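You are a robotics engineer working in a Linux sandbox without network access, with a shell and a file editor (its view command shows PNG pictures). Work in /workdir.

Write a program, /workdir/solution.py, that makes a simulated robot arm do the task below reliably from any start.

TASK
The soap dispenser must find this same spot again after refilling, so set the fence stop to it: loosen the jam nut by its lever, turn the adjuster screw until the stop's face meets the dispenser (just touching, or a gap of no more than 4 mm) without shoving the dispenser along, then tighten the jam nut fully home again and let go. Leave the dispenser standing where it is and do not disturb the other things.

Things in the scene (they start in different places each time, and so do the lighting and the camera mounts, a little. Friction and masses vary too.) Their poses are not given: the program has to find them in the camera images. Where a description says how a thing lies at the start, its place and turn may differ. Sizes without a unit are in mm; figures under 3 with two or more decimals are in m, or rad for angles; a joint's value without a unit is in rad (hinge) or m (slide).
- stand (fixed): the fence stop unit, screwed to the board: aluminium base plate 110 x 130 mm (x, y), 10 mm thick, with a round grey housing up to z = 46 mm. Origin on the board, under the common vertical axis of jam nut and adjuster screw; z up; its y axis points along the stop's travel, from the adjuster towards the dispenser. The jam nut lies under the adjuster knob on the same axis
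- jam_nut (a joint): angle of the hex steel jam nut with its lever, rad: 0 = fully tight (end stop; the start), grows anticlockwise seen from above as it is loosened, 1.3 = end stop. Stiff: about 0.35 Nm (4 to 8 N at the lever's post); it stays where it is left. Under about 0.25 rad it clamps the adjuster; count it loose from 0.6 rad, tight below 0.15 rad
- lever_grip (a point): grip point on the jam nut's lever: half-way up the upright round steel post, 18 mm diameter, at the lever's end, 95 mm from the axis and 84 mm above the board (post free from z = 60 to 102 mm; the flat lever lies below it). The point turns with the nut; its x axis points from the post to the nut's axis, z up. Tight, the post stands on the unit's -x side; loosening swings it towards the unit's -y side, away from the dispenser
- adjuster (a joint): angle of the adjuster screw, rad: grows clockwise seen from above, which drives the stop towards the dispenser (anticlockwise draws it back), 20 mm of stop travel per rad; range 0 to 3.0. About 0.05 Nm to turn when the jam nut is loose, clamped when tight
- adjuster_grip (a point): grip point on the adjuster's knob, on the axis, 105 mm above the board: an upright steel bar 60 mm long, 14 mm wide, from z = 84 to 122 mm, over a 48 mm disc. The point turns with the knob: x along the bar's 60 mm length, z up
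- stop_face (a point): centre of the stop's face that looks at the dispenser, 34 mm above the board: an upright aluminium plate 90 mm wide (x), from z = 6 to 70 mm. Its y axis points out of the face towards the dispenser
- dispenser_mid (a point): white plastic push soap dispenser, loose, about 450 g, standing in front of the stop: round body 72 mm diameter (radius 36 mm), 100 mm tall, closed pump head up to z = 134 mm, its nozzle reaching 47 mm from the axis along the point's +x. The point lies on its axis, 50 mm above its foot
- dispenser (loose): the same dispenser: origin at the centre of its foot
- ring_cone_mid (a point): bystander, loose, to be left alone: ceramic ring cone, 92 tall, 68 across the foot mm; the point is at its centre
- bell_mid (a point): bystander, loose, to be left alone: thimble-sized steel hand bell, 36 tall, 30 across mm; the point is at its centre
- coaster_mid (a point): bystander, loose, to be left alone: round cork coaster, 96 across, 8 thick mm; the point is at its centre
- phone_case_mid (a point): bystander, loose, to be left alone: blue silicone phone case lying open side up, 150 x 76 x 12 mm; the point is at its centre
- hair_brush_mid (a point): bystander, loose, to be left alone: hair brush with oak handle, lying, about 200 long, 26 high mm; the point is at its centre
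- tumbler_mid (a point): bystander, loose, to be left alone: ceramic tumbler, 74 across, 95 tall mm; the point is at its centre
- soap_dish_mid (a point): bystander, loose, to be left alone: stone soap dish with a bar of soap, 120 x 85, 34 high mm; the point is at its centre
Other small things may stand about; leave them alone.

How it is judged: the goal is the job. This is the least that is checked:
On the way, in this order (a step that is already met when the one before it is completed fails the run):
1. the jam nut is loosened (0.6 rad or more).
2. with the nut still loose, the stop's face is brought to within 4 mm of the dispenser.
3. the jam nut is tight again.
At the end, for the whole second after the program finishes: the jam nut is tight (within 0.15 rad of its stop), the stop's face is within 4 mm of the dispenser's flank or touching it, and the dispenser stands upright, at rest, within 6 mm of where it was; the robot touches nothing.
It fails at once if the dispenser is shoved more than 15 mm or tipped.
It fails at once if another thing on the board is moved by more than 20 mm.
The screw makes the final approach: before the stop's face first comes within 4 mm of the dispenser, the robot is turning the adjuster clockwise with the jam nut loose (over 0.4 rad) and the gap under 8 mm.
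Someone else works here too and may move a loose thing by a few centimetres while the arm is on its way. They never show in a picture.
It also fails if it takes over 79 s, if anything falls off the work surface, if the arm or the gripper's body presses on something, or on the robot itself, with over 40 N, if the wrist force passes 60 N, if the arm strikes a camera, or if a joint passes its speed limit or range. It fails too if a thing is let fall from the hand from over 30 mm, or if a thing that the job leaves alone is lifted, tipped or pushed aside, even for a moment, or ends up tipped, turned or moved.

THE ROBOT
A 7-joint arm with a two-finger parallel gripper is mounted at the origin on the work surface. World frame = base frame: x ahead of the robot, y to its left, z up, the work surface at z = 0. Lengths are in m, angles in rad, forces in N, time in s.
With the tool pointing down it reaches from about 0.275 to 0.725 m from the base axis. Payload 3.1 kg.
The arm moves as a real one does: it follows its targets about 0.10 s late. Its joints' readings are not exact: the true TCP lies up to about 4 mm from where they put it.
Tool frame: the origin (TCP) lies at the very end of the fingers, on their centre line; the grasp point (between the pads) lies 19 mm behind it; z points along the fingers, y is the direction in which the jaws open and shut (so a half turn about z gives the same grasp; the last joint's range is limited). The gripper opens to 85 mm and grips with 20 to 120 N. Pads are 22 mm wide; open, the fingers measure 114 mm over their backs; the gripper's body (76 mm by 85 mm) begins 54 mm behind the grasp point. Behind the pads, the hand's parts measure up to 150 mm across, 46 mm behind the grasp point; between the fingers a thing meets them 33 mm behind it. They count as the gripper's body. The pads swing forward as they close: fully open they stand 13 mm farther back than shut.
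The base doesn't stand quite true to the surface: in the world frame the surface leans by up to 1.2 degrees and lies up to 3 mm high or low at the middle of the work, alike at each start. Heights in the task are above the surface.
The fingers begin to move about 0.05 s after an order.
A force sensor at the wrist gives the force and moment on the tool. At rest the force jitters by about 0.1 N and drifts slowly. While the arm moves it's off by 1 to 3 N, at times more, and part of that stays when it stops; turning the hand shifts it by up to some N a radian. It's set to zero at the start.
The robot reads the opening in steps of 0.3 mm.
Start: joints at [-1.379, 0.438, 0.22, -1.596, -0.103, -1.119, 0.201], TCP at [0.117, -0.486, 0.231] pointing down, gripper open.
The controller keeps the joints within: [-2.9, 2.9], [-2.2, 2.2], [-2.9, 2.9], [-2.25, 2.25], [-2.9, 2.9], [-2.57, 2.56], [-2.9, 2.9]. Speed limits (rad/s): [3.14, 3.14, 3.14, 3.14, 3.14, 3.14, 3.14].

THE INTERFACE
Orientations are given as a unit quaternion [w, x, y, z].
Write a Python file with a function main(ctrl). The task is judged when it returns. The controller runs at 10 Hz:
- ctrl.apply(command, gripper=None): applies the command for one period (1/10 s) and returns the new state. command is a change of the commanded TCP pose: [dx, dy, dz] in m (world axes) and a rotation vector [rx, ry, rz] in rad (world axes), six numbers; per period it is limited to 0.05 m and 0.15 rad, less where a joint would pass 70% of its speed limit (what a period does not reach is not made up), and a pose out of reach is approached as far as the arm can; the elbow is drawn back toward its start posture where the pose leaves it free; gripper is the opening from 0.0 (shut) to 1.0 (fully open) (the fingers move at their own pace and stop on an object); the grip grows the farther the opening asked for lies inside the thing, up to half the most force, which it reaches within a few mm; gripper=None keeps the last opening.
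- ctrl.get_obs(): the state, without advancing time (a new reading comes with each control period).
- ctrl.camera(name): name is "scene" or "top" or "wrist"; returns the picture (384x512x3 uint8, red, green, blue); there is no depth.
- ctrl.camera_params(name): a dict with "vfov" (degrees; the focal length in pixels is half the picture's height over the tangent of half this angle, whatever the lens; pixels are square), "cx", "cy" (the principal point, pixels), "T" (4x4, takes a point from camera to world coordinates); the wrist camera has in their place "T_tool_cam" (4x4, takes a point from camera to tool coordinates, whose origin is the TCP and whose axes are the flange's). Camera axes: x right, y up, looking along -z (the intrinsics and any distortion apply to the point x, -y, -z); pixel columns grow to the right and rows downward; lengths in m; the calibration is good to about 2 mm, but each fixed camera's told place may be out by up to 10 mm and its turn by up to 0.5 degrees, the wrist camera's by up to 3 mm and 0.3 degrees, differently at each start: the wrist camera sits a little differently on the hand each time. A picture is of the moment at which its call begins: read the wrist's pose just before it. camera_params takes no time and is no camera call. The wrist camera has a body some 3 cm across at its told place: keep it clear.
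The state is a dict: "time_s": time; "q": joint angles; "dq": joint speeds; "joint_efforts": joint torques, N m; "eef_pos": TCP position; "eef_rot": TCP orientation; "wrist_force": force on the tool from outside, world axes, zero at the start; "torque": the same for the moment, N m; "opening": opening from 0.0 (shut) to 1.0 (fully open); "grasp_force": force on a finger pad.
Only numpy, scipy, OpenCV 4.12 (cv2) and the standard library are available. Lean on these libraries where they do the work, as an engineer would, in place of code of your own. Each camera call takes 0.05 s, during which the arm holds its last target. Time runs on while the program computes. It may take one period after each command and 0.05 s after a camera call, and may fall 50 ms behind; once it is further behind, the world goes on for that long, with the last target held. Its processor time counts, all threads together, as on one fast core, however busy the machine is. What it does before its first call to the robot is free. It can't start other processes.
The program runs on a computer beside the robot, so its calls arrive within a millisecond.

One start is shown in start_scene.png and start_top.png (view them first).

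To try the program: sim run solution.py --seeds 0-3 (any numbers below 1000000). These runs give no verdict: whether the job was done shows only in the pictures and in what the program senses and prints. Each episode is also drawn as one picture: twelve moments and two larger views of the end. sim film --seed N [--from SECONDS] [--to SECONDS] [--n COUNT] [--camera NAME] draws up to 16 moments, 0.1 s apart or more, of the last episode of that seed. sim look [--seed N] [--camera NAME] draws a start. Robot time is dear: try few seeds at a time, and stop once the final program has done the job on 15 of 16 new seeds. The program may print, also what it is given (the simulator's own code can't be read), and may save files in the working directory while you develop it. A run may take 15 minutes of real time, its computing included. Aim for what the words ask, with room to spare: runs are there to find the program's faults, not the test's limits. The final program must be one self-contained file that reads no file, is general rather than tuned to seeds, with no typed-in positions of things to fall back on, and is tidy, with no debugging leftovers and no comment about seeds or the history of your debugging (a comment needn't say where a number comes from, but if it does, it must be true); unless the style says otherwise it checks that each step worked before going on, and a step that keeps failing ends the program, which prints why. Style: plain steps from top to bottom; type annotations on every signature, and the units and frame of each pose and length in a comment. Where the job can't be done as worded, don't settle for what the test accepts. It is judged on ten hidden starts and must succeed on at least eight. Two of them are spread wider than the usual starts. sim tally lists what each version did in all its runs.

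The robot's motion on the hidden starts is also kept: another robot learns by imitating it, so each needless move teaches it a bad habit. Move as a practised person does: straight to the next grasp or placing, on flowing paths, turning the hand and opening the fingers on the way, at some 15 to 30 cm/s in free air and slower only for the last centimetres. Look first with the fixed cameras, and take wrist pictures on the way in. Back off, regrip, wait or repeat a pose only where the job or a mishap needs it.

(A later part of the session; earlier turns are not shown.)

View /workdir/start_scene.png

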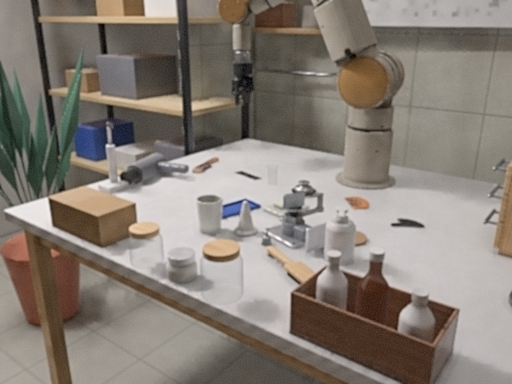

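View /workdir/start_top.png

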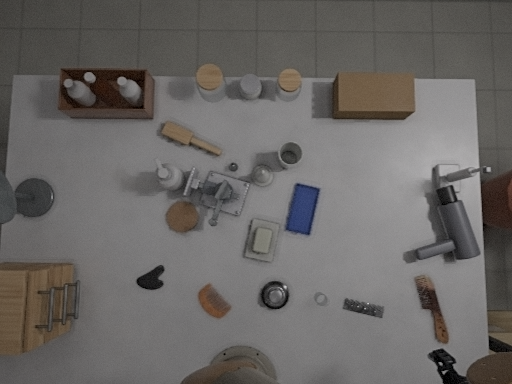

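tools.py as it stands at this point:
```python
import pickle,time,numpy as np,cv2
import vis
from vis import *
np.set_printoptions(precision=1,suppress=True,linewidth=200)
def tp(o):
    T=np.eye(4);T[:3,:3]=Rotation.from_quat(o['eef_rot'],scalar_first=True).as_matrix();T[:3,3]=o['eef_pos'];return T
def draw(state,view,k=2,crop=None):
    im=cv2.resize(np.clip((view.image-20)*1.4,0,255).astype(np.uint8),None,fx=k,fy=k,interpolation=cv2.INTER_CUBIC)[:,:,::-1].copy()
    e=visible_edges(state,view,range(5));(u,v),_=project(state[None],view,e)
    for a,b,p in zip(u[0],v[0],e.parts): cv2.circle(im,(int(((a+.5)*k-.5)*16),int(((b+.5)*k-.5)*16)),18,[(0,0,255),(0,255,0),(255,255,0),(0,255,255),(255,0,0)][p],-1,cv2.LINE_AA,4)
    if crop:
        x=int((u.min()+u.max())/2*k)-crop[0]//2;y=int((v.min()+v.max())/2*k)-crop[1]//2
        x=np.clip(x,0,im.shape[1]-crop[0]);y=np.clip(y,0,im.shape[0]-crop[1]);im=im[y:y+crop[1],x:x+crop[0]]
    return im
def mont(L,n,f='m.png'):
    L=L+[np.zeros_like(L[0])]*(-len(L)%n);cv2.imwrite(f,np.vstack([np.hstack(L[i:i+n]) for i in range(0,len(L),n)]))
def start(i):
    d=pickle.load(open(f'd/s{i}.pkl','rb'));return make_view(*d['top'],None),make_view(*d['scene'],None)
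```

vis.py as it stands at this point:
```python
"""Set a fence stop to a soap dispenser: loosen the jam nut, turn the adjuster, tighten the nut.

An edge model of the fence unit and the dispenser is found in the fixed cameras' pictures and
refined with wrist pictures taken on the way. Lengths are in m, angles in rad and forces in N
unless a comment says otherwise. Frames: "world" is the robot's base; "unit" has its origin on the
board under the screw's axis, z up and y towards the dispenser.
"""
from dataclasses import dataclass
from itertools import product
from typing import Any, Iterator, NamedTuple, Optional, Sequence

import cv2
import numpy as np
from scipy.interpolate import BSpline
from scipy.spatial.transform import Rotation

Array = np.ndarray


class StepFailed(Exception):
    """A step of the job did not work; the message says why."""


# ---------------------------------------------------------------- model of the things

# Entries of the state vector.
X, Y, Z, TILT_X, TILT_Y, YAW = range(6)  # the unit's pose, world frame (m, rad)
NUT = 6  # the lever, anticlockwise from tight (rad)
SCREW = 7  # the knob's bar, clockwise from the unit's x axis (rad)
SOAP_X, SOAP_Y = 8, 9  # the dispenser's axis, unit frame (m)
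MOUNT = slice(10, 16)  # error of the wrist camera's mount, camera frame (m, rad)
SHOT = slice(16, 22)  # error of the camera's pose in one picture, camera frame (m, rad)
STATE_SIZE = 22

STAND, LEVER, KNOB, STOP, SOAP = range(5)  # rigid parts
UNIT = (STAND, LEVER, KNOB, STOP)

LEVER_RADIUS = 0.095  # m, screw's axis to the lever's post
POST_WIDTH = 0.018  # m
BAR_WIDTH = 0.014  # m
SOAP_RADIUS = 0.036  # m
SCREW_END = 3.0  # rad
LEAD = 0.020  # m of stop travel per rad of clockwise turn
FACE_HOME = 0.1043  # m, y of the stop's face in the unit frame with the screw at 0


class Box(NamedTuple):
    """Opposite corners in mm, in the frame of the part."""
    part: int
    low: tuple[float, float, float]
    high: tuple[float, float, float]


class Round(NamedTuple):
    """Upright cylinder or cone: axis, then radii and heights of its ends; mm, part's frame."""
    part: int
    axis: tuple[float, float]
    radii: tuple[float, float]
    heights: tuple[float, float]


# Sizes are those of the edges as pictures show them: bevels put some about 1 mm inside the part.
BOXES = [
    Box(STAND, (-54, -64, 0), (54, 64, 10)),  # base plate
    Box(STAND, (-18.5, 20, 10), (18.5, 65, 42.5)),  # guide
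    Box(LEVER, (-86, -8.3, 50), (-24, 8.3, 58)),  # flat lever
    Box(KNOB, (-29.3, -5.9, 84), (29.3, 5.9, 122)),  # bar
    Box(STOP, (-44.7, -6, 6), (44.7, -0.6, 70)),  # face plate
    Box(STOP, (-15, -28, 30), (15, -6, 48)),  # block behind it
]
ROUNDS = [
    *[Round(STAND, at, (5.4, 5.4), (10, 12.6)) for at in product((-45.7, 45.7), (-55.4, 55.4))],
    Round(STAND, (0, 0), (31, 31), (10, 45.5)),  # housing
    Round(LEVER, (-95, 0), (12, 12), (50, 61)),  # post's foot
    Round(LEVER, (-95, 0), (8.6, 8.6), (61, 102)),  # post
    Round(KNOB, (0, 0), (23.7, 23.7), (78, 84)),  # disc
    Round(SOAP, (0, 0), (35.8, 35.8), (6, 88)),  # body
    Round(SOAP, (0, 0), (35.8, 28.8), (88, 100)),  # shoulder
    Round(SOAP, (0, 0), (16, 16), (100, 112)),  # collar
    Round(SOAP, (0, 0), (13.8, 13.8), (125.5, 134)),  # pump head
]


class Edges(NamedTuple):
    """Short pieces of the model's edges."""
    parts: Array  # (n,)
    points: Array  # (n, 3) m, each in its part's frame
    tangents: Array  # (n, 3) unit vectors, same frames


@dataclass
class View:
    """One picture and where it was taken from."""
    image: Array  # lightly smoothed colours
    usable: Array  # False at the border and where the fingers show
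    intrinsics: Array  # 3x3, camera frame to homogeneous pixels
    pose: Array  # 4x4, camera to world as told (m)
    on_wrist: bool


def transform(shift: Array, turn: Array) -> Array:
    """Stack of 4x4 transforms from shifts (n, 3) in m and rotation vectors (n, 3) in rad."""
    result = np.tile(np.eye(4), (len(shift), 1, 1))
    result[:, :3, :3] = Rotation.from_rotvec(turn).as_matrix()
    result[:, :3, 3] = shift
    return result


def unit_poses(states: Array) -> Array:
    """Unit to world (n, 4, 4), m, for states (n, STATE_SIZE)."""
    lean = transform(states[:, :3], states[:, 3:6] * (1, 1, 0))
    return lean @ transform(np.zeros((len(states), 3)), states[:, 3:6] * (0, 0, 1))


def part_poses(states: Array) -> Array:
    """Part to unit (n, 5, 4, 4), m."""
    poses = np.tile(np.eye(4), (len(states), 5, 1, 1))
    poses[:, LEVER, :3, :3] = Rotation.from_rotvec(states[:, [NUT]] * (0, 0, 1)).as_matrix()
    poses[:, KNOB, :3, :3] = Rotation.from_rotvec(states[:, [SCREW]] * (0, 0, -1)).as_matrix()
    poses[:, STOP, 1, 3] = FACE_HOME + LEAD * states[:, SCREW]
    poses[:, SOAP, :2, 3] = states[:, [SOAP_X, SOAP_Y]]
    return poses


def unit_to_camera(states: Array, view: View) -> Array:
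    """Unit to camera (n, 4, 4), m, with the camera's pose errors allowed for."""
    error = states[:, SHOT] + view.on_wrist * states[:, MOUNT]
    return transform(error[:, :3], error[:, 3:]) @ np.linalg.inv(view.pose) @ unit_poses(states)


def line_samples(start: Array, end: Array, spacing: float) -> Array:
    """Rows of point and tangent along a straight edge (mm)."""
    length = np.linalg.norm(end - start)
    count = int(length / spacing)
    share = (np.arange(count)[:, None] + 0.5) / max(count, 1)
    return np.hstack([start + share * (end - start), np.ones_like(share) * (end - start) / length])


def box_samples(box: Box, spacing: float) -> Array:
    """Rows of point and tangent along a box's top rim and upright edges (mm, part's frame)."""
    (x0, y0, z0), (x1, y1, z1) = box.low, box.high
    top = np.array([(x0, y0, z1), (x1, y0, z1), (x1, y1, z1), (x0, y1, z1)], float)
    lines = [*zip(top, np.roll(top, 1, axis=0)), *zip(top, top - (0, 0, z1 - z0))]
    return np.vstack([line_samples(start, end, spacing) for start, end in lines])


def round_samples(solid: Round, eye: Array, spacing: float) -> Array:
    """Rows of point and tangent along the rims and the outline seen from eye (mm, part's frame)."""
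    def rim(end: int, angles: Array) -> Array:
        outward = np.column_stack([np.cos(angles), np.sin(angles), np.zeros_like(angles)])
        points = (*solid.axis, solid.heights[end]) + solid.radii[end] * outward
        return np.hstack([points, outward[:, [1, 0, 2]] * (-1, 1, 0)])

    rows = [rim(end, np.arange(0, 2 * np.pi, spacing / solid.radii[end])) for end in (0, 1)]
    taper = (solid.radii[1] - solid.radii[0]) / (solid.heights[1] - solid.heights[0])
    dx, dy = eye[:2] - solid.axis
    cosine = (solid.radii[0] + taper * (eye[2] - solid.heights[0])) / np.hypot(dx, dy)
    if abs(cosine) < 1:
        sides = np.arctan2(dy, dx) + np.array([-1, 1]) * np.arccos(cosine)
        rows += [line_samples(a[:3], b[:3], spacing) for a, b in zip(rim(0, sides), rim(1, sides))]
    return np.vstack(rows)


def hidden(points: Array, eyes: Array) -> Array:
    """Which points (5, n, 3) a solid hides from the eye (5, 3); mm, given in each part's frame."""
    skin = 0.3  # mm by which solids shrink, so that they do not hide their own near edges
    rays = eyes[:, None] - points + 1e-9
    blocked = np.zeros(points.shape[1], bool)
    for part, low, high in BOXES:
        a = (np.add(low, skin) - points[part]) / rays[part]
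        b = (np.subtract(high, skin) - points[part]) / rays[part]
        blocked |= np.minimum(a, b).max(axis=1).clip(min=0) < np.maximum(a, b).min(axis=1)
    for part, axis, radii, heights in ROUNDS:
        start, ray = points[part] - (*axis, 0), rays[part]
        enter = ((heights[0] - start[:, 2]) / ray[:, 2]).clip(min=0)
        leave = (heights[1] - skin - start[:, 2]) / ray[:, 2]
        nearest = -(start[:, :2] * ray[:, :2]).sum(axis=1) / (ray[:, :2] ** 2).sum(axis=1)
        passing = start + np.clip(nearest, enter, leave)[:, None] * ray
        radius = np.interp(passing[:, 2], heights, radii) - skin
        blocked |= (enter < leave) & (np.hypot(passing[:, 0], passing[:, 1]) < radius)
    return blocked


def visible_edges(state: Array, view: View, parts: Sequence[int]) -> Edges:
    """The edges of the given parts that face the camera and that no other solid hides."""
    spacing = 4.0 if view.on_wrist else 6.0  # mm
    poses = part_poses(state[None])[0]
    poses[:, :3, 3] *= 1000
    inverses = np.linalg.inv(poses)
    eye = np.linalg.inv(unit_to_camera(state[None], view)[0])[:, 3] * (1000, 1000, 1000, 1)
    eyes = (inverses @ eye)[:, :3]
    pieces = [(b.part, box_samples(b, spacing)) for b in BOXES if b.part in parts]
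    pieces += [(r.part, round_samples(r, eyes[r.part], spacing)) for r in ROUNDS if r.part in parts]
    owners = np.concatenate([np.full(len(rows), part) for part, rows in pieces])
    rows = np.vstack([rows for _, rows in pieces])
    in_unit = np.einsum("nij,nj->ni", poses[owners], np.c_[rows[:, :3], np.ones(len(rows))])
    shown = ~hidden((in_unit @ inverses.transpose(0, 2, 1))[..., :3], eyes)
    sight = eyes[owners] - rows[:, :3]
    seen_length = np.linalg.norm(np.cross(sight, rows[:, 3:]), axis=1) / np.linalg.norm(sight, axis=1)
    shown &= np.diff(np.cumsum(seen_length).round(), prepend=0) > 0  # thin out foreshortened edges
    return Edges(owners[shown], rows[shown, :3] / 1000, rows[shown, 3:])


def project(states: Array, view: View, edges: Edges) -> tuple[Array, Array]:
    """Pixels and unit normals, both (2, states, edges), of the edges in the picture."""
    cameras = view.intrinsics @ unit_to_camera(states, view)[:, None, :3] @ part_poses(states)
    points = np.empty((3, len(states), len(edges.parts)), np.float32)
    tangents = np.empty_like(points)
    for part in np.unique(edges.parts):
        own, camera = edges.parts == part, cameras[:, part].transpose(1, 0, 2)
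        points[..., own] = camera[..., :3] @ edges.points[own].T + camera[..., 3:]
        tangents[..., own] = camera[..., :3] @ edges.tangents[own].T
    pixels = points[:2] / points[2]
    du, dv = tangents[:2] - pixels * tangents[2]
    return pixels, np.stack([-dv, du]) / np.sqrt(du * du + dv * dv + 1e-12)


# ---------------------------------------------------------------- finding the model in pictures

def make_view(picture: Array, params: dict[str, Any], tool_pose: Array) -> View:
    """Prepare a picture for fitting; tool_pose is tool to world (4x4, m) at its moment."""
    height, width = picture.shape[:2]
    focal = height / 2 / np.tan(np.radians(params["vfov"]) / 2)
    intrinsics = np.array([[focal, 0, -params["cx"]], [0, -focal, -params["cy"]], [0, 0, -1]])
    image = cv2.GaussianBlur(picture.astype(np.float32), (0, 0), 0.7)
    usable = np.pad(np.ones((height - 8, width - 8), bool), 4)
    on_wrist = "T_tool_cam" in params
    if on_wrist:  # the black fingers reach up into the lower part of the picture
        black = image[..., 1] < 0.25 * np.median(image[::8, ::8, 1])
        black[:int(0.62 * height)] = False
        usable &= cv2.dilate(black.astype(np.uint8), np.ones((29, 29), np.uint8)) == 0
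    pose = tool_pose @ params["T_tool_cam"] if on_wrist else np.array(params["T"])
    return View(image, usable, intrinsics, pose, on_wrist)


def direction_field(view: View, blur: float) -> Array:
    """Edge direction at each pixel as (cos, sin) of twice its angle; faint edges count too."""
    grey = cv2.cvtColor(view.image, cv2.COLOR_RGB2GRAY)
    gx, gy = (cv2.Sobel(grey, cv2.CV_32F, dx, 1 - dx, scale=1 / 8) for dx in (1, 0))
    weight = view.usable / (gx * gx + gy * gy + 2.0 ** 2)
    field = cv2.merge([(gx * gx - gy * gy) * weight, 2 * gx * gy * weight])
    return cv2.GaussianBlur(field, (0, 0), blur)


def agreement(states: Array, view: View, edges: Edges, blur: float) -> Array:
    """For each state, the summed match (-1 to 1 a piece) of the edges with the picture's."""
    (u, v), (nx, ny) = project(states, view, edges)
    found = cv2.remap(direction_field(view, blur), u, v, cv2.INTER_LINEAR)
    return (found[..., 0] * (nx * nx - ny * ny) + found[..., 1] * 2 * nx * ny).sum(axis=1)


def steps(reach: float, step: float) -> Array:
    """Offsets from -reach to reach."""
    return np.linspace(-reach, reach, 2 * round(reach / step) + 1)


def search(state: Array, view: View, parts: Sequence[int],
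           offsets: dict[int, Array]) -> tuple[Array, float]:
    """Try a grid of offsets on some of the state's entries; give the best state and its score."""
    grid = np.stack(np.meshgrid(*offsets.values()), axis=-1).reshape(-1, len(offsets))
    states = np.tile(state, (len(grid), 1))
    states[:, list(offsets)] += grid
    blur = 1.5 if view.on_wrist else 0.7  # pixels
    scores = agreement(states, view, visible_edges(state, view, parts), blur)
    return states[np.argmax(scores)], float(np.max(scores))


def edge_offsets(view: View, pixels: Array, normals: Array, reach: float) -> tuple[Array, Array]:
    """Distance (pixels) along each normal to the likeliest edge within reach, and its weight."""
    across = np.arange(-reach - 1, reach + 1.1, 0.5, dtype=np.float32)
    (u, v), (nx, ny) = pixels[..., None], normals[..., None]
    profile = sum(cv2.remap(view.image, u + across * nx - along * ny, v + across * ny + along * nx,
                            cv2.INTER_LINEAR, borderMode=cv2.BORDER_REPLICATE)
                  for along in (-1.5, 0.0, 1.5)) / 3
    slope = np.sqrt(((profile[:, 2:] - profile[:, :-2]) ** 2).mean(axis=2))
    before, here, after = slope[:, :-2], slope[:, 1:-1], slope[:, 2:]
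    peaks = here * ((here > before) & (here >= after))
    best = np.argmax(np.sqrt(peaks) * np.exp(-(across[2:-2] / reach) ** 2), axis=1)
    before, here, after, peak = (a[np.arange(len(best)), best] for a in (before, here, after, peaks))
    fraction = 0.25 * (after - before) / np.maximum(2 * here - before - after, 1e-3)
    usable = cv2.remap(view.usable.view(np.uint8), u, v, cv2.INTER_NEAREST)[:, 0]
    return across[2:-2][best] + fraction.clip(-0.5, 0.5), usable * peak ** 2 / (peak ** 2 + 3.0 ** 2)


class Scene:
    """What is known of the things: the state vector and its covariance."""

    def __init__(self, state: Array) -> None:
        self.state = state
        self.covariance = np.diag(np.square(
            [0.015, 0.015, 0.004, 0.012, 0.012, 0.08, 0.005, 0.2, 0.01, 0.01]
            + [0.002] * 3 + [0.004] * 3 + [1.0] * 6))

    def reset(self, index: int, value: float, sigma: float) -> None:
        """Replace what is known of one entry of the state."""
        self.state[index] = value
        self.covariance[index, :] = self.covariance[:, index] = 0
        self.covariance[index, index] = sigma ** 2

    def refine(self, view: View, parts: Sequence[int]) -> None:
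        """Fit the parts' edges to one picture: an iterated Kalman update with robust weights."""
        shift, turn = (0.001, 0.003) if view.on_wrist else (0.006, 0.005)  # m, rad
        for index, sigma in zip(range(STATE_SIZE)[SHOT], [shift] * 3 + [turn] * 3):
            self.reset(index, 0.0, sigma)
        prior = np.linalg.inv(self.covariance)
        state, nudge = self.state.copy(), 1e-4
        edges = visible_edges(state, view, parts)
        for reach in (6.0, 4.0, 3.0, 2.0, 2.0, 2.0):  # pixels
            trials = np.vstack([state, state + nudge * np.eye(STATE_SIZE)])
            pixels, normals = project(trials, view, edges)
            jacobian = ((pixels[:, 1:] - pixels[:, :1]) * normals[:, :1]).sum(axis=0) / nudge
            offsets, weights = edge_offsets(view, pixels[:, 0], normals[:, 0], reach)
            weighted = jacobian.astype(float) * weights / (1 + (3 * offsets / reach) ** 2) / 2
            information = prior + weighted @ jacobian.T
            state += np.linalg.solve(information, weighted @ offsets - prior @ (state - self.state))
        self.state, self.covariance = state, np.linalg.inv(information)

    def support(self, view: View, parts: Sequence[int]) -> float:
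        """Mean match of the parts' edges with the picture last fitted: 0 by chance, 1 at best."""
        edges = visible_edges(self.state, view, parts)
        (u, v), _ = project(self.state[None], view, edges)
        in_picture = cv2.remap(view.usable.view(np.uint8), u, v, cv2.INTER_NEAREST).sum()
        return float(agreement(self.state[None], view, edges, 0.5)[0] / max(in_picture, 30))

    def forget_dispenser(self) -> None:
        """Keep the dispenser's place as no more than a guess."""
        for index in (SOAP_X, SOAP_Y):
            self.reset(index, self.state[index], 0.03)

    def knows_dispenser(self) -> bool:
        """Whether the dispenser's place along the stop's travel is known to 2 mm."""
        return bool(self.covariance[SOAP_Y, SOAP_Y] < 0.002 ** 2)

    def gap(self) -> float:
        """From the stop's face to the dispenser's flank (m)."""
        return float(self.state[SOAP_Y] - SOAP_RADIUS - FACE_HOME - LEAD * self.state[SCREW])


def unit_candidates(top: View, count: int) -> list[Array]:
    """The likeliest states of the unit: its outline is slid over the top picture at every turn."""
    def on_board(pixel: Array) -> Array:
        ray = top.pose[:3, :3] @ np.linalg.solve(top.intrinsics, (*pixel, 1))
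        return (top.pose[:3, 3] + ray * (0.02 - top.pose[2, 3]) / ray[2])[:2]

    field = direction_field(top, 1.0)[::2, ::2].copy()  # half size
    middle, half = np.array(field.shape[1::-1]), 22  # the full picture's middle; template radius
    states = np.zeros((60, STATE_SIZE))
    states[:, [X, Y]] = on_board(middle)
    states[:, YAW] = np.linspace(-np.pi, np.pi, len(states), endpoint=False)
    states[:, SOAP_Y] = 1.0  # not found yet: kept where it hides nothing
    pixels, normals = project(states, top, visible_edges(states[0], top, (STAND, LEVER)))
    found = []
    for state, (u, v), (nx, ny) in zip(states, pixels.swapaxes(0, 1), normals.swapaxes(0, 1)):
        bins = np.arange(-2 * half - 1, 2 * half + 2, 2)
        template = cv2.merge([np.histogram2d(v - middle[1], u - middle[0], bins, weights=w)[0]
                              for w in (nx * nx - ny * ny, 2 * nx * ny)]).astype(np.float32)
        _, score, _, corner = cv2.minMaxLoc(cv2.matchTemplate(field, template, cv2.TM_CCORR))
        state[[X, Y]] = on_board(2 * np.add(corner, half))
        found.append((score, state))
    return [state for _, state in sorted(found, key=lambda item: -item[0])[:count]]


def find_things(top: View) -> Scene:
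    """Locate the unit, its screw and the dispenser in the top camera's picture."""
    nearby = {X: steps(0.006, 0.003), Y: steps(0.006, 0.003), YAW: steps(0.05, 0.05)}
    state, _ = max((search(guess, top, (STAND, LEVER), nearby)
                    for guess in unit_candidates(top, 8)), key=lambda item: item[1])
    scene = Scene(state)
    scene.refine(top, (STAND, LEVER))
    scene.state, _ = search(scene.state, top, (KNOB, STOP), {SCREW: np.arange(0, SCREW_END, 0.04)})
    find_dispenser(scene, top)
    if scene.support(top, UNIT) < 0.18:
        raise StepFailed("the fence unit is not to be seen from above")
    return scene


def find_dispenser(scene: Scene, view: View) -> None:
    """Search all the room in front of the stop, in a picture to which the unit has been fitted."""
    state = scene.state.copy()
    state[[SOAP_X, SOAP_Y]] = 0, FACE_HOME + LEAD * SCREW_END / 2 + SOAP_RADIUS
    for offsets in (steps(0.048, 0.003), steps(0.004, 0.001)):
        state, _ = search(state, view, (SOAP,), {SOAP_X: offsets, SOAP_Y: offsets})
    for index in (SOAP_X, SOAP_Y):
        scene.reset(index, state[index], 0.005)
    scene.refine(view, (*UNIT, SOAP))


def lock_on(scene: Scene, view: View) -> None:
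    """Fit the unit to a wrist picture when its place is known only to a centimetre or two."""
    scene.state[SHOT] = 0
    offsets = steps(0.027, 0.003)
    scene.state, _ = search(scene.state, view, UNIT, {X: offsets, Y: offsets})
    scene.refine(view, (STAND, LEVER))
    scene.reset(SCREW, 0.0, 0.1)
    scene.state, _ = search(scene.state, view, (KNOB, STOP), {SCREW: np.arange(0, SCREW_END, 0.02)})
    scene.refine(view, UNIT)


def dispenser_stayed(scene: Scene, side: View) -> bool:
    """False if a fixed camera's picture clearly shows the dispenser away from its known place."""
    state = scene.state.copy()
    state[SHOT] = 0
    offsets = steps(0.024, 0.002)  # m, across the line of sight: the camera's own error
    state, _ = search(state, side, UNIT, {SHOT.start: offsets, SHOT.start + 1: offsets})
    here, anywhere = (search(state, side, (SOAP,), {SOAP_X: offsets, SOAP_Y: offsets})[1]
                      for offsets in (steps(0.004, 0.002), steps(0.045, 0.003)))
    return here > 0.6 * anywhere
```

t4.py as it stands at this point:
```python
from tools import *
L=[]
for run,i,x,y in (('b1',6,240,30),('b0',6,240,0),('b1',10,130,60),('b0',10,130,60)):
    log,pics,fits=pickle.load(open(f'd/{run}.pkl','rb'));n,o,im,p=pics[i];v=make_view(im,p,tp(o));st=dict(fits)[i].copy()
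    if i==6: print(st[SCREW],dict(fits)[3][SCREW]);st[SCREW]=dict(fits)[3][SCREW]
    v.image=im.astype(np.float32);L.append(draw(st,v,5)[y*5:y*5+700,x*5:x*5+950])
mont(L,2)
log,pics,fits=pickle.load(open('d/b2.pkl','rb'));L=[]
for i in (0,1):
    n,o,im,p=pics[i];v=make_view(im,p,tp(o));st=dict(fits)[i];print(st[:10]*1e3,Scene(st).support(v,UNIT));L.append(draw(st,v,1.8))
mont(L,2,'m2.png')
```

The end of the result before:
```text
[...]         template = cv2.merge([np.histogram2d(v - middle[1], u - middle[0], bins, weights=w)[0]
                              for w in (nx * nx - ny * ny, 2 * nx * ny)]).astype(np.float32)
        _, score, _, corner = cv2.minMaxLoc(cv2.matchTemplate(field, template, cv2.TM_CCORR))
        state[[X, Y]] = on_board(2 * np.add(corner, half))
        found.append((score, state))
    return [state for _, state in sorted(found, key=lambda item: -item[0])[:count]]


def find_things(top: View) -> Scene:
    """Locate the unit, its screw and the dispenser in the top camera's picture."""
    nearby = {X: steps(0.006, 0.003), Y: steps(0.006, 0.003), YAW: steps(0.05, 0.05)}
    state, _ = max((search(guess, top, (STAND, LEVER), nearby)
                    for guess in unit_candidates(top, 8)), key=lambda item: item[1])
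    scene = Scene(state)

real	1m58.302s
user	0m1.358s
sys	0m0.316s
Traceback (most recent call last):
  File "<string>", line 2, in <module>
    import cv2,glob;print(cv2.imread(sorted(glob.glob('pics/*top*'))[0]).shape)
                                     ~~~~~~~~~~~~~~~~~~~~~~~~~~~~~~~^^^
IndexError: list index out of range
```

```bash
cd /workdir; python3 - <<'E'
s=open('vis.py').read()
def rep(a,b):
    global s
    assert a in s,a
    s=s.replace(a,b)
a=s.index('def unit_candidates');b=s.index('def find_dispenser')
s=s[:a]+'''def unit_candidates(top: View, count: int) -> Array:
    """The likeliest states of the unit: its outline is slid over the top picture at every turn."""
    def on_board(pixel: Array) -> Array:
        ray = top.pose[:3, :3] @ np.linalg.solve(top.intrinsics, (*pixel, 1))
        return (top.pose[:3, 3] + ray * (0.03 - top.pose[2, 3]) / ray[2])[:2]

    field = top.directions(1.0)[::2, ::2].copy()  # half size
    middle, half = np.array(field.shape[1::-1]), 22  # the full picture's middle; template radius
    bins = np.arange(-2 * half - 1, 2 * half + 2, 2)
    states = np.zeros((60, STATE_SIZE))
    states[:, [X, Y]] = on_board(middle)
    states[:, YAW] = np.linspace(-np.pi, np.pi, len(states), endpoint=False)
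    states[:, SOAP_Y] = 1.0  # not found yet: kept where it hides nothing
    (u, v), (nx, ny) = project(states, top, visible_edges(states[0], top, (STAND, LEVER)))
    scores = np.zeros(len(states))
    for i, state in enumerate(states):
        template = cv2.merge([np.histogram2d(v[i] - middle[1], u[i] - middle[0], bins, weights=w)[0]
                              for w in (nx[i] ** 2 - ny[i] ** 2, 2 * nx[i] * ny[i])])
        matches = cv2.matchTemplate(field, template.astype(np.float32), cv2.TM_CCORR)
        _, scores[i], _, corner = cv2.minMaxLoc(matches)
        state[[X, Y]] = on_board(2 * np.add(corner, half))
    is_peak = (scores >= np.roll(scores, 1)) & (scores >= np.roll(scores, -1))
    return states[np.argsort(-scores * is_peak)[:count]]


def complete_guess(state: Array, top: View) -> tuple[Array, float]:
    """Add the knob, stop and dispenser to a guess at the unit; give the state and its score."""
    nearby = {X: steps(0.006, 0.002), Y: steps(0.006, 0.002), YAW: steps(0.08, 0.04)}
    state, _ = search(state, top, (STAND, LEVER), nearby)
    state, unit_score = search(state, top, UNIT, {SCREW: np.arange(0, SCREW_END, 0.05)})
    state, dispenser_score = search_dispenser(state, top, 0.006)
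    return state, unit_score + dispenser_score


def find_things(top: View) -> Scene:
    """Locate the unit, its screw and the dispenser in the top camera's picture."""
    guesses = [complete_guess(state, top) for state in unit_candidates(top, 8)]
    scene = Scene(max(guesses, key=lambda guess: guess[1])[0])
    scene.refine(top, (*UNIT, SOAP))
    if scene.support(top, (*UNIT, SOAP)) < 0.22:
        raise StepFailed("the fence unit is not to be seen from above")
    return scene


def search_dispenser(state: Array, view: View, step: float) -> tuple[Array, float]:
    """Search all the room in front of the stop, first in steps of a given size (m), then finer."""
    state = state.copy()
    state[[SOAP_X, SOAP_Y]] = 0, FACE_HOME + LEAD * SCREW_END / 2 + SOAP_RADIUS
    for offsets in (steps(0.048, step), steps(step, step / 3)):
        state, score = search(state, view, (SOAP,), {SOAP_X: offsets, SOAP_Y: offsets})
    return state, score


def find_dispenser(scene: Scene, view: View) -> None:
    """Find the dispenser afresh in a wrist picture to which the unit has just been fitted."""
    state, _ = search_dispenser(scene.state, view, 0.003)
    for index in (SOAP_X, SOAP_Y):
        scene.reset(index, state[index], 0.005)
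    scene.refine(view, (*UNIT, SOAP))


'''+s[s.index('def lock_on'):]
a=s.index('def direction_field');b=s.index('def agreement');s=s[:a]+s[b:]
rep('direction_field(view, blur)','view.directions')
rep('top.directions(1.0)[::2, ::2].copy()','cv2.GaussianBlur(top.directions, (0, 0), 0.7)[::2, ::2].copy()')
rep(', edges: Edges, blur: float)',', edges: Edges)')
rep("    blur = 1.5 if view.on_wrist else 0.7  # pixels\n","");rep(", parts), blur)",", parts))");rep("edges, 0.5)","edges)")
rep("    usable: Array  #","    directions: Array  # edge direction as (cos, sin) of twice its angle; faint edges count too\n    usable: Array  #")
rep('''    pose = tool_pose @''','''    grey = cv2.cvtColor(image, cv2.COLOR_RGB2GRAY)
    gx, gy = (cv2.Sobel(grey, cv2.CV_32F, dx, 1 - dx, scale=1 / 8) for dx in (1, 0))
    weight = usable / (gx * gx + gy * gy + 2.0 ** 2)
    directions = cv2.merge([(gx * gx - gy * gy) * weight, 2 * gx * gy * weight])
    directions = cv2.GaussianBlur(directions, (0, 0), 0.8)
    pose = tool_pose @''')
rep('View(image, usable','View(image, directions, usable')
rep('''        state, nudge = self.state.copy(), 1e-4
        edges = visible_edges(state, view, parts)
        for reach in (6.0, 4.0, 3.0, 2.0, 2.0, 2.0):''','''        sideways = steps(0.006, 0.001)  # a first alignment keeps the fit off parallel edges
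        state, _ = search(self.state, view, parts, {SHOT_X: sideways, SHOT_Y: sideways})
        edges, nudge = visible_edges(state, view, parts), 1e-4
        for reach in (4.0, 3.0, 3.0, 2.0, 2.0, 2.0):''')
rep("STATE_SIZE = 22","SHOT_X, SHOT_Y = 16, 17  # the two of these that lie across the line of sight\nSTATE_SIZE = 22")
rep("{SHOT.start: offsets, SHOT.start + 1: offsets}","{SHOT_X: offsets, SHOT_Y: offsets}")
open('vis.py','w').write(s)
E
cat > t5.py <<'E'
from tools import *
cv2.setNumThreads(1)
P=pickle.load(open('d/s0.pkl','rb'))['top'][1]
V=[start(i)[0] for i in range(8)]
n,o,im,p=pickle.load(open('d/b2.pkl','rb'))[1][0];V.append(make_view(im,p,None))
for i in range(1,61):
    im=cv2.imread(f'pics/look_{i}.png')[:,:,::-1];assert im.shape==(384,512,3),im.shape;V.append(make_view(im,P,None))
L=[]
for i,v in enumerate(V):
    t=time.process_time();G=[complete_guess(s,v) for s in unit_candidates(v,8)];sc=np.array([g[1] for g in G]);s=Scene(G[sc.argmax()][0]);s.refine(v,range(5))
    print(i,'%.2f'%(time.process_time()-t),'rank',sc.argmax(),np.sort(sc)[::-1][:2],'%.2f'%s.support(v,range(5)),s.state[[0,1,5,7,8,9]]*1e3,'%.0f'%(s.gap()*1e3));L.append(draw(s.state,v,1.5,(190,140)))
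mont(L,10)
E
OPENBLAS_NUM_THREADS=1 python3 t5.py
```

```text
0 0.26 rank 1 [158.9 138.2] 0.32 [ 528.5  -37.7 -388.9  457.6    9.   179. ] 30
1 0.26 rank 0 [184.3 109. ] 0.38 [562.    7.5 348.1 458.9  -8.1 171.8] 22
2 0.27 rank 5 [162.9 143.5] 0.31 [ 524.1   42.7 -322.3  359.1    0.5  175.4] 28
3 0.26 rank 0 [171.7 113.2] 0.35 [562.4   8.5  60.1 580.9 -11.7 171.1] 19
4 0.26 rank 0 [196.5 127.7] 0.39 [ 527.3   62.  -249.   563.4   -5.4  161.6] 10
5 0.27 rank 0 [177.5 104.4] 0.34 [ 615.    15.7 -190.8  161.1  -15.7  170.8] 27
6 0.26 rank 0 [192.6 177.6] 0.39 [513.9 -93.7 -88.6 539.8  10.8 174.4] 23
7 0.26 rank 0 [174.2 123.3] 0.35 [ 555.5  125.4 -217.7  559.4   -5.5  176.6] 25
8 0.27 rank 6 [164.3 143.5] 0.33 [ 523.4   42.7 -326.1  365.4   -0.6  164.4] 17
9 0.27 rank 0 [174.1  97.3] 0.34 [ 512.9  109.1 -342.8  383.1   11.3  168.7] 21
10 0.27 rank 0 [181.4 107. ] 0.38 [581.  -78.8  57.5 780.8  -9.9 172.1] 16
11 0.27 rank 0 [199.9 170.2] 0.42 [ 552.6   44.2 -144.5  633.5    5.8  167.5] 15
12 0.27 rank 0 [197.1 144.5] 0.42 [ 527.4 -148.8  293.   582.9    7.6  171.6] 20
13 0.28 rank 0 [196.4 127.1] 0.39 [ 536.6  106.4 -311.9  336.6   -7.2  163. ] 16
14 0.29 rank 0 [204.  131.5] 0.42 [594.9 125.3 -27.8 451.9  -3.6 167.7] 18
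15 0.28 rank 0 [184.3 103.2] 0.38 [535.6 -99.  -22.8 263.7   9.4 166.2] 21
16 0.27 rank 0 [197.6 124.4] 0.39 [543.  -77.8 175.7 162.4  -2.6 163. ] 19
17 0.27 rank 0 [198.  113.7] 0.40 [ 581.9 -106.3 -168.5  382.5   -7.8  166.9] 19
18 0.27 rank 0 [182.9 131.8] 0.37 [ 556.3  124.9 -166.   398.5    1.4  168.7] 20
19 0.27 rank 0 [201.1 169. ] 0.39 [525.9   7.3 -14.1 150.2  -7.9 177.3] 34
20 0.27 rank 0 [192.5 138.3] 0.39 [538.1 -65.1 122.7 198.9   2.  165.1] 21
21 0.27 rank 0 [178.6 128.6] 0.35 [ 633.9   -4.6 -410.4  295.   -10.9  171.7] 25
22 0.27 rank 0 [179.  135.8] 0.37 [534.4 -82.8  64.3 108.2  -5.2 176. ] 33
23 0.27 rank 0 [176.8 133.8] 0.37 [557.1 -41.9 128.  698.4   0.2 175.1] 21
24 0.27 rank 0 [202.5 135.6] 0.40 [566.4 -69.7 265.7 281.  -12.4 168.8] 23
25 0.27 rank 0 [187.8 111.8] 0.37 [601.4  54.3 389.9 338.5  -0.  174.2] 27
26 0.29 rank 0 [194.3 179.3] 0.39 [ 572.9   19.7 -116.   235.9   -0.1  169.4] 24
27 0.28 rank 1 [159.9 105.9] 0.31 [ 624.1   11.4 -214.7  344.4   -3.1  165.1] 18
28 0.27 rank 0 [185.7 126.2] 0.37 [ 613.6  -46.8 -285.9  439.2   -0.8  161.3] 12
29 0.27 rank 1 [187.1 130. ] 0.40 [ 520.4 -168.3  131.   657.2    1.5  170.9] 17
30 0.27 rank 0 [181.4 105.5] 0.37 [554.9  21.8  63.9 188.9   1.  174. ] 30
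31 0.27 rank 0 [177.  103.5] 0.36 [ 555.5 -152.5 -223.9  651.3    4.9  170. ] 17
32 0.27 rank 0 [172.  109.9] 0.36 [ 576.4 -193.5 -275.3  558.8  -16.   171. ] 20
33 0.28 rank 0 [179.3 165.5] 0.35 [546.3 103.8 192.2 290.6  -2.7 163.5] 17
34 0.28 rank 0 [172.3 103.3] 0.34 [ 667.7  -12.5 -249.9  364.   -13.5  176.4] 29
35 0.26 rank 0 [165.4 113.1] 0.35 [603.2  67.3 356.6 478.1 -14.2 167.2] 17
36 0.26 rank 0 [186.  81.] 0.39 [ 531.4 -134.5  323.5  276.9   -3.7  172.3] 26
37 0.27 rank 0 [188.4 127.9] 0.37 [645.1   9.3 -70.7 325.7 -14.8 161.8] 15
38 0.26 rank 0 [162. 131.] 0.33 [ 563.  -145.2  308.8  668.5   -2.4  173.9] 20
39 0.27 rank 0 [162.6  91.8] 0.34 [ 552.2 -168.6 -117.6  479.4    1.5  166.7] 17
40 0.28 rank 0 [148.  118.5] 0.29 [ 578.5  -16.3 -340.2  539.5  -15.8  178.3] 27
41 0.27 rank 0 [188.2 106.9] 0.38 [569.7  11.7 322.7 690.    2.3 161.4] 7
42 0.26 rank 1 [150.3  95.3] 0.32 [ 540.3 -108.4   44.4  485.4    1.   166. ] 16
43 0.26 rank 0 [195.7  93.6] 0.39 [ 576.5 -108.1  215.3  113.1   -9.5  172.7] 30
44 0.27 rank 0 [175.2 101.3] 0.36 [527.8 -68.  383.8 661.3  -9.4 167. ] 13
45 0.26 rank 0 [203.5 138.3] 0.40 [564.4 -85.5 -98.7 191.1   4.8 171.9] 28
46 0.26 rank 0 [166.3 161.9] 0.34 [ 545.3 -140.    91.6  132.3   -5.6  168.5] 26
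47 0.26 rank 0 [169.9 167. ] 0.35 [544.1  -0.8 351.5 116.    9.4 174.3] 32
48 0.26 rank 0 [164.7  94.1] 0.33 [ 529.8  -30.7 -211.1  363.1   -7.4  171.5] 24
49 0.28 rank 0 [204.5 122. ] 0.42 [ 587.   -30.8 -238.9  186.4    0.5  171.2] 27
50 0.28 rank 0 [172.3 168.1] 0.35 [ 589.3  -45.5 -264.8  418.4   -0.5  172.2] 24
51 0.27 rank 3 [155.6 112.9] 0.33 [ 536.7 -156.   351.5  398.1    3.   177.5] 29
52 0.27 rank 1 [190.8 125.5] 0.38 [610.2 106.9 106.4 452.8   2.5 179.9] 31
53 0.27 rank 0 [205.  136.8] 0.42 [ 555.9  -95.9 -315.9  374.7   -7.7  167. ] 19
54 0.27 rank 0 [185.5 101.7] 0.38 [ 528.7 -159.1 -238.4  242.7    0.8  177.2] 32
55 0.26 rank 0 [178.9 113.1] 0.35 [ 532.7  -82.  -140.6  155.8    8.9  166.7] 23
56 0.26 rank 0 [204.2  85.4] 0.40 [540.1  12.  396.4 117.    9.1 166.3] 24
57 0.26 rank 0 [201.5 174.1] 0.40 [539.6  74.8 147.3 427.8  -4.3 175.9] 27
58 0.26 rank 0 [195.9 101.5] 0.38 [537.8 -68.4 151.5 462.2  -3.2 166.5] 17
59 0.27 rank 0 [187.  142.4] 0.38 [ 604.2    2.4 -167.6  248.7    2.1  177. ] 32
60 0.27 rank 0 [220.6 120.8] 0.43 [524.8 120.8 106.4 557.7 -11.9 172.2] 21
61 0.26 rank 0 [191.4  88.3] 0.38 [630.9 -33.1  53.4 258.1   0.3 174.7] 29
62 0.27 rank 0 [154.9 131.7] 0.31 [569.4 -81.  254.9 647.3  -7.7 173.9] 21
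63 0.28 rank 0 [182.8 165.1] 0.36 [ 622.4  -25.2 -333.8  909.4    3.   161.9] 3
64 0.28 rank 0 [182.3  90.3] 0.37 [ 530.8  -41.8 -417.5  437.1    7.2  177.7] 29
65 0.27 rank 0 [182.2 105.6] 0.37 [ 597.6 -237.7 -319.7  239.7   -6.9  172.8] 28
66 0.27 rank 0 [179.   88.9] 0.36 [ 546.1   57.9 -257.4  603.6   -6.9  177.6] 25
67 0.27 rank 1 [177.8  91.8] 0.36 [602.2 -53.7  63.5 249.8   3.3 178.2] 33
68 0.29 rank 0 [184.  101.7] 0.39 [ 478.6 -212.8  283.3  536.1   -6.9  168.9] 18
```

```bash
cd /workdir; python3 - <<'E'
s=open('vis.py').read()
def rep(a,b):
    global s
    assert a in s,a
    s=s.replace(a,b)
a=s.index('    scores = np.zeros(len(states))');b=s.index('def complete_guess')
s=s[:a]+'''    matches = np.empty((len(states), *np.subtract(field.shape[:2], 2 * half)), np.float32)
    for i in range(len(states)):
        template = cv2.merge([np.histogram2d(v[i] - middle[1], u[i] - middle[0], bins, weights=w)[0]
                              for w in (nx[i] ** 2 - ny[i] ** 2, 2 * nx[i] * ny[i])])
        matches[i] = cv2.matchTemplate(field, template.astype(np.float32), cv2.TM_CCORR)
    for _ in range(count):
        i, row, column = np.unravel_index(np.argmax(matches), matches.shape)
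        like_turns = np.arange(i - 3, i + 4) % len(states)
        matches[like_turns, max(row - 2, 0):row + 3, max(column - 2, 0):column + 3] = 0
        states[i, [X, Y]] = on_board(2 * np.add((column, row), half))
        yield states[i].copy()


'''+s[b:]
rep('count: int) -> Array:','count: int) -> Iterator[Array]:')
rep('unit_candidates(top, 8)','unit_candidates(top, 16)')
rep('''[1])[0])
    scene.refine(top, (*UNIT, SOAP))
''','''[1])[0])
    scene.refine(top, UNIT)
    find_dispenser(scene, top)
''')
rep('in a wrist picture to which','in a picture to which')
open('vis.py','w').write(s)
s=open('t5.py').read()
rep('(v,8)','(v,16)');rep('s.refine(v,range(5))','s.refine(v,UNIT);find_dispenser(s,v);o=max(g[1] for g in G if abs(g[0][5]-s.state[5])>.3 or np.linalg.norm(g[0][:2]-s.state[:2])>.02);R.append((time.process_time()-t,sc.argmax(),sc.max()/o,s.support(v,range(5)),s.state[5],s.state[7],s.gap()*1e3))')
rep('L=[]','L=[];R=[]');rep("    print(i,","    (i,")
s+='R=np.array(R);np.set_printoptions(precision=2);print(np.sort(R,0)[[0,1,2,3,-4,-3,-2,-1]])'
open('t5.py','w').write(s)
E
cat > t6.py <<'E'
import sys
from tools import *
for run in sys.argv[1:]:
    log,pics,fits=pickle.load(open(f'd/{run}.pkl','rb'));F=dict(fits);print(run)
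    for i,(n,o,im,p) in enumerate(pics[:-1]):
        t=time.process_time();v=make_view(im,p,tp(o))
        if i==0:s=find_things(v)
        elif i==1:lock_on(s,v)
        elif n=='scene':
            r=[dispenser_stayed(s,v)];dt=time.process_time()-t;k=s.state.copy()
            for d in((.02,0),(-.02,0),(0,-.02),(-.017,-.01)): s.state[8:10]+=d;r.append(dispenser_stayed(s,v));s.state=k.copy()
            print('   stayed',r,'%.3f'%dt);continue
        elif i==4: s.reset(NUT,F[4][NUT]+.01,.05);s.reset(SCREW,s.state[SCREW],.05);s.refine(v,UNIT);find_dispenser(s,v)
        elif i in(5,6): s.refine(v,range(5))
        elif i==7: s.reset(SCREW,F[7][SCREW],.05);s.refine(v,UNIT)
        elif i>=10: s.refine(v,UNIT);find_dispenser(s,v)
        else:
            if i>7: s.reset(NUT,0,.05)
            s.refine(v,UNIT)
        print(i,'%.3f'%(time.process_time()-t),s.state[:10]*1e3,s.state[SHOT]*1e3,'gap %.1f'%(s.gap()*1e3),[round(s.support(v,[p]),2) for p in range(5)])
E
export OPENBLAS_NUM_THREADS=1; python3 t5.py; python3 t6.py a3 b0 b1
```

View /workdir/m.png

```text
[[ 0.39  0.    1.02  0.3  -0.42  0.1   3.51]
 [ 0.39  0.    1.02  0.31 -0.41  0.1   9.4 ]
 [ 0.39  0.    1.02  0.31 -0.39  0.1  10.91]
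 [ 0.39  0.    1.03  0.31 -0.34  0.11 13.01]
 [ 0.45  3.    1.77  0.42  0.39  0.7  31.66]
 [ 0.45  4.    1.79  0.42  0.39  0.75 32.25]
 [ 0.45  4.    1.94  0.43  0.4   0.91 32.85]
 [ 0.46  5.    1.99  0.43  1.54  2.48 33.82]]
a3
0 0.421 [562.1   8.2   2.5 -10.5   1.6  62.2  -1.  575.8 -11.1 171. ] [-0.1  0.4  2.2  0.4 -0.5  0.8] gap 19.2 [0.39, 0.31, 0.4, 0.44, 0.29]
1 0.043 [562.1  17.5   2.1 -15.3  -5.8  63.3  -0.9  80.  -10.6 171. ] [-0.2 -0.   0.1  0.8 -0.5  0.6] gap 29.1 [0.62, 0.56, 0.42, 0.01, 0.0]
2 0.019 [561.7  17.5   1.5 -15.7  -5.5  64.7  -0.8 109.2 -10.5 171. ] [-0.1  0.  -0.7 -0.1 -0.5  1.7] gap 28.6 [0.63, 0.58, 0.38, 0.36, 0.08]
3 0.018 [561.6  17.    0.9 -15.2  -4.2  64.7  -0.9 127.  -10.5 171.1] [ 0.3  0.2 -0.8 -0.1  1.6  1. ] gap 28.3 [0.51, 0.67, 0.37, 0.28, 0.17]
4 0.055 [562.2  17.7   1.  -15.5  -5.8  65.2 787.8 201.1 -14.5 134.9] [ 0.1 -0.   0.3 -1.3  0.2  0.5] gap -9.5 [0.58, 0.54, 0.27, 0.41, 0.26]
5 0.024 [562.3  17.8   0.9 -16.3  -6.1  65.5 786.4 207.6 -14.5 135.1] [ 0.5  0.2  0.2 -1.1  0.1  0.3] gap -9.4 [0.55, 0.56, 0.26, 0.37, 0.11]
6 0.023 [562.4  17.8   0.9 -16.7  -6.1  65.9 784.9 213.7 -14.5 135.2] [ 0.3 -0.1 -0.2 -0.8  0.3  0.4] gap -9.4 [0.55, 0.55, 0.22, 0.36, 0.04]
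7 0.018 [ 562.5   17.7    0.8  -16.7   -6.4   66.   784.6 1666.7  -14.5  135.3] [-0.3 -0.2 -0.9 -0.3 -1.1  0.3] gap -38.4 [0.62, 0.35, 0.58, 0.31, 0.01]
8 0.017 [ 562.4   17.7    0.6  -16.3   -5.9   65.9    0.7 1669.7  -14.5  135.3] [ 0.3  0.4 -0.7 -1.4  1.2  0.5] gap -38.4 [0.6, 0.59, 0.64, 0.06, 0.12]
b0
0 0.461 [ 528.7  -37.9   -3.5    1.1    2.1 -386.6   -1.1  459.3    8.7  179.2] [-0.4 -0.3 -4.6 -0.4 -0.2  0. ] gap 29.7 [0.27, 0.28, 0.32, 0.52, 0.31]
1 0.048 [ 521.6  -34.4   -2.3   -2.3    0.7 -382.3    1.5  451.9    9.3  179. ] [-0.1 -0.1  0.3  0.1 -0.6  0.6] gap 29.6 [0.56, 0.56, 0.58, 0.6, -0.0]
2 0.021 [ 521.5  -34.5   -2.3   -2.8    1.3 -382.4    2.1  452.9    9.3  179. ] [ 0.  -0.  -0.1 -0.6 -0.9 -0.2] gap 29.6 [0.64, 0.58, 0.62, 0.66, 0.25]
3 0.019 [ 521.3  -34.9   -2.5   -3.     1.9 -382.3    1.5  453.9    9.3  179. ] [ 0.4 -0.1 -0.3 -1.  -0.1 -0.9] gap 29.6 [0.6, 0.58, 0.68, 0.71, 0.26]
4 0.059 [ 523.3  -36.7   -2.7   -4.4    0.2 -382.4  780.1  461.2    7.8  178.3] [-0.   0.2 -0.5 -0.6 -0.6 -0.1] gap 28.8 [0.58, 0.54, 0.51, 0.73, 0.61]
5 0.025 [ 523.4  -36.7   -2.8   -5.7    0.1 -382.2  779.1  458.7    7.8  178.3] [ 0.4  0.3 -0.6 -1.1  0.5  0.7] gap 28.8 [0.54, 0.55, 0.55, 0.68, 0.54]
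6 0.028 [ 523.4  -36.7   -2.9   -6.3    0.1 -382.   778.7  457.5    7.9  178.3] [ 0.4  0.2 -0.6 -0.5  0.4  1. ] gap 28.8 [0.53, 0.47, 0.58, 0.69, 0.53]
7 0.019 [ 523.4  -36.8   -2.8   -6.1    0.3 -382.4  777.7 1992.8    7.9  178.3] [ 0.4 -0.4  0.4 -0.   1.1 -1.2] gap -1.9 [0.63, 0.62, 0.54, 0.75, 0.02]
   stayed [True, False, False, False, False] 0.021
9 0.019 [ 523.4  -36.8   -2.8   -5.9    0.3 -382.4    2.  1990.8    7.9  178.3] [ 0.3 -0.2  0.2 -0.1  1.   0. ] gap -1.9 [0.62, 0.59, 0.66, 0.72, 0.18]
10 0.058 [ 523.3  -36.6   -2.8   -5.7    1.  -381.8    2.1 1991.1    7.8  180.9] [-0.3 -0.2 -0.1 -1.9 -0.9 -1.4] gap 0.8 [0.57, 0.59, 0.58, 0.65, 0.49]
11 0.062 [ 523.3  -36.6   -2.8   -6.     1.1 -382.     2.1 1991.4    7.6  181.7] [ 0.3  0.3 -0.4 -0.2  0.3 -0.7] gap 1.6 [0.52, 0.55, 0.56, 0.58, 0.51]
b1
0 0.436 [562.5   7.4   2.8  -8.3  -4.7 350.6  -1.7 456.4  -8.1 171.3] [-0.3  0.7  2.9  0.3 -0.4  0.3] gap 21.8 [0.32, 0.4, 0.4, 0.48, 0.39]
1 0.043 [568.9  -0.5  -0.7  -6.2  -4.4 358.3  -3.1 473.8  -7.1 171.6] [ 0.   0.1 -0.2 -0.3 -0.3  0.8] gap 21.8 [0.51, 0.53, 0.54, 0.65, 0.26]
2 0.018 [568.7  -0.5  -1.   -6.7  -3.3 360.4  -3.1 468.4  -6.9 171.6] [-0.   0.2 -0.5 -0.6 -1.1  2.9] gap 21.9 [0.56, 0.56, 0.63, 0.7, 0.15]
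3 0.019 [568.6  -0.8  -1.2  -7.   -2.3 361.1  -3.2 469.5  -6.9 171.6] [ 0.2  0.  -0.5 -0.8 -0.2  1.9] gap 21.9 [0.59, 0.55, 0.68, 0.7, 0.2]
4 0.058 [570.6  -2.6  -1.  -10.7   0.2 360.6 805.1 441.6  -4.7 171.2] [-0.  -0.5  0.6 -0.2  1.  -0.9] gap 22.0 [0.57, 0.54, 0.51, 0.67, 0.59]
5 0.024 [570.6  -2.6  -0.9 -11.    0.8 360.4 804.6 442.9  -4.6 171.2] [ 0.1 -0.4  0.4  0.4  1.1 -1.1] gap 22.1 [0.54, 0.59, 0.56, 0.64, 0.5]
6 0.023 [570.6  -2.6  -0.8 -11.2   1.  360.2 804.4 442.3  -4.6 171.2] [ 0.1 -0.3  0.3  0.4  0.9 -1. ] gap 22.1 [0.5, 0.51, 0.6, 0.63, 0.51]
7 0.017 [ 570.5   -2.7   -0.8  -11.5    1.3  360.1  803.8 1537.9   -4.6  171.2] [-0.1 -0.2 -0.2 -1.   1.5 -0. ] gap 0.2 [0.61, 0.33, 0.57, 0.63, 0.13]
   stayed [True, True, True, False, False] 0.020
9 0.018 [ 570.5   -2.7   -0.9  -11.1    2.1  360.2    0.9 1540.    -4.5  171.2] [ 0.4  0.4 -0.7 -1.3  1.2  1.5] gap 0.1 [0.59, 0.6, 0.56, 0.67, 0.5]
10 0.052 [ 570.4   -2.6   -0.9  -11.5    2.8  361.3    2.2 1538.7   -4.1  171.7] [-0.7  0.1 -0.2 -1.9 -1.3  0.7] gap 0.6 [0.56, 0.6, 0.52, 0.6, 0.47]
11 0.051 [ 570.4   -2.6   -0.9  -12.1    3.   361.2    2.2 1538.8   -4.6  171.8] [ 0.2 -0.3 -0.1 -0.2  0.5  0.7] gap 0.7 [0.5, 0.55, 0.62, 0.45, 0.46]
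```

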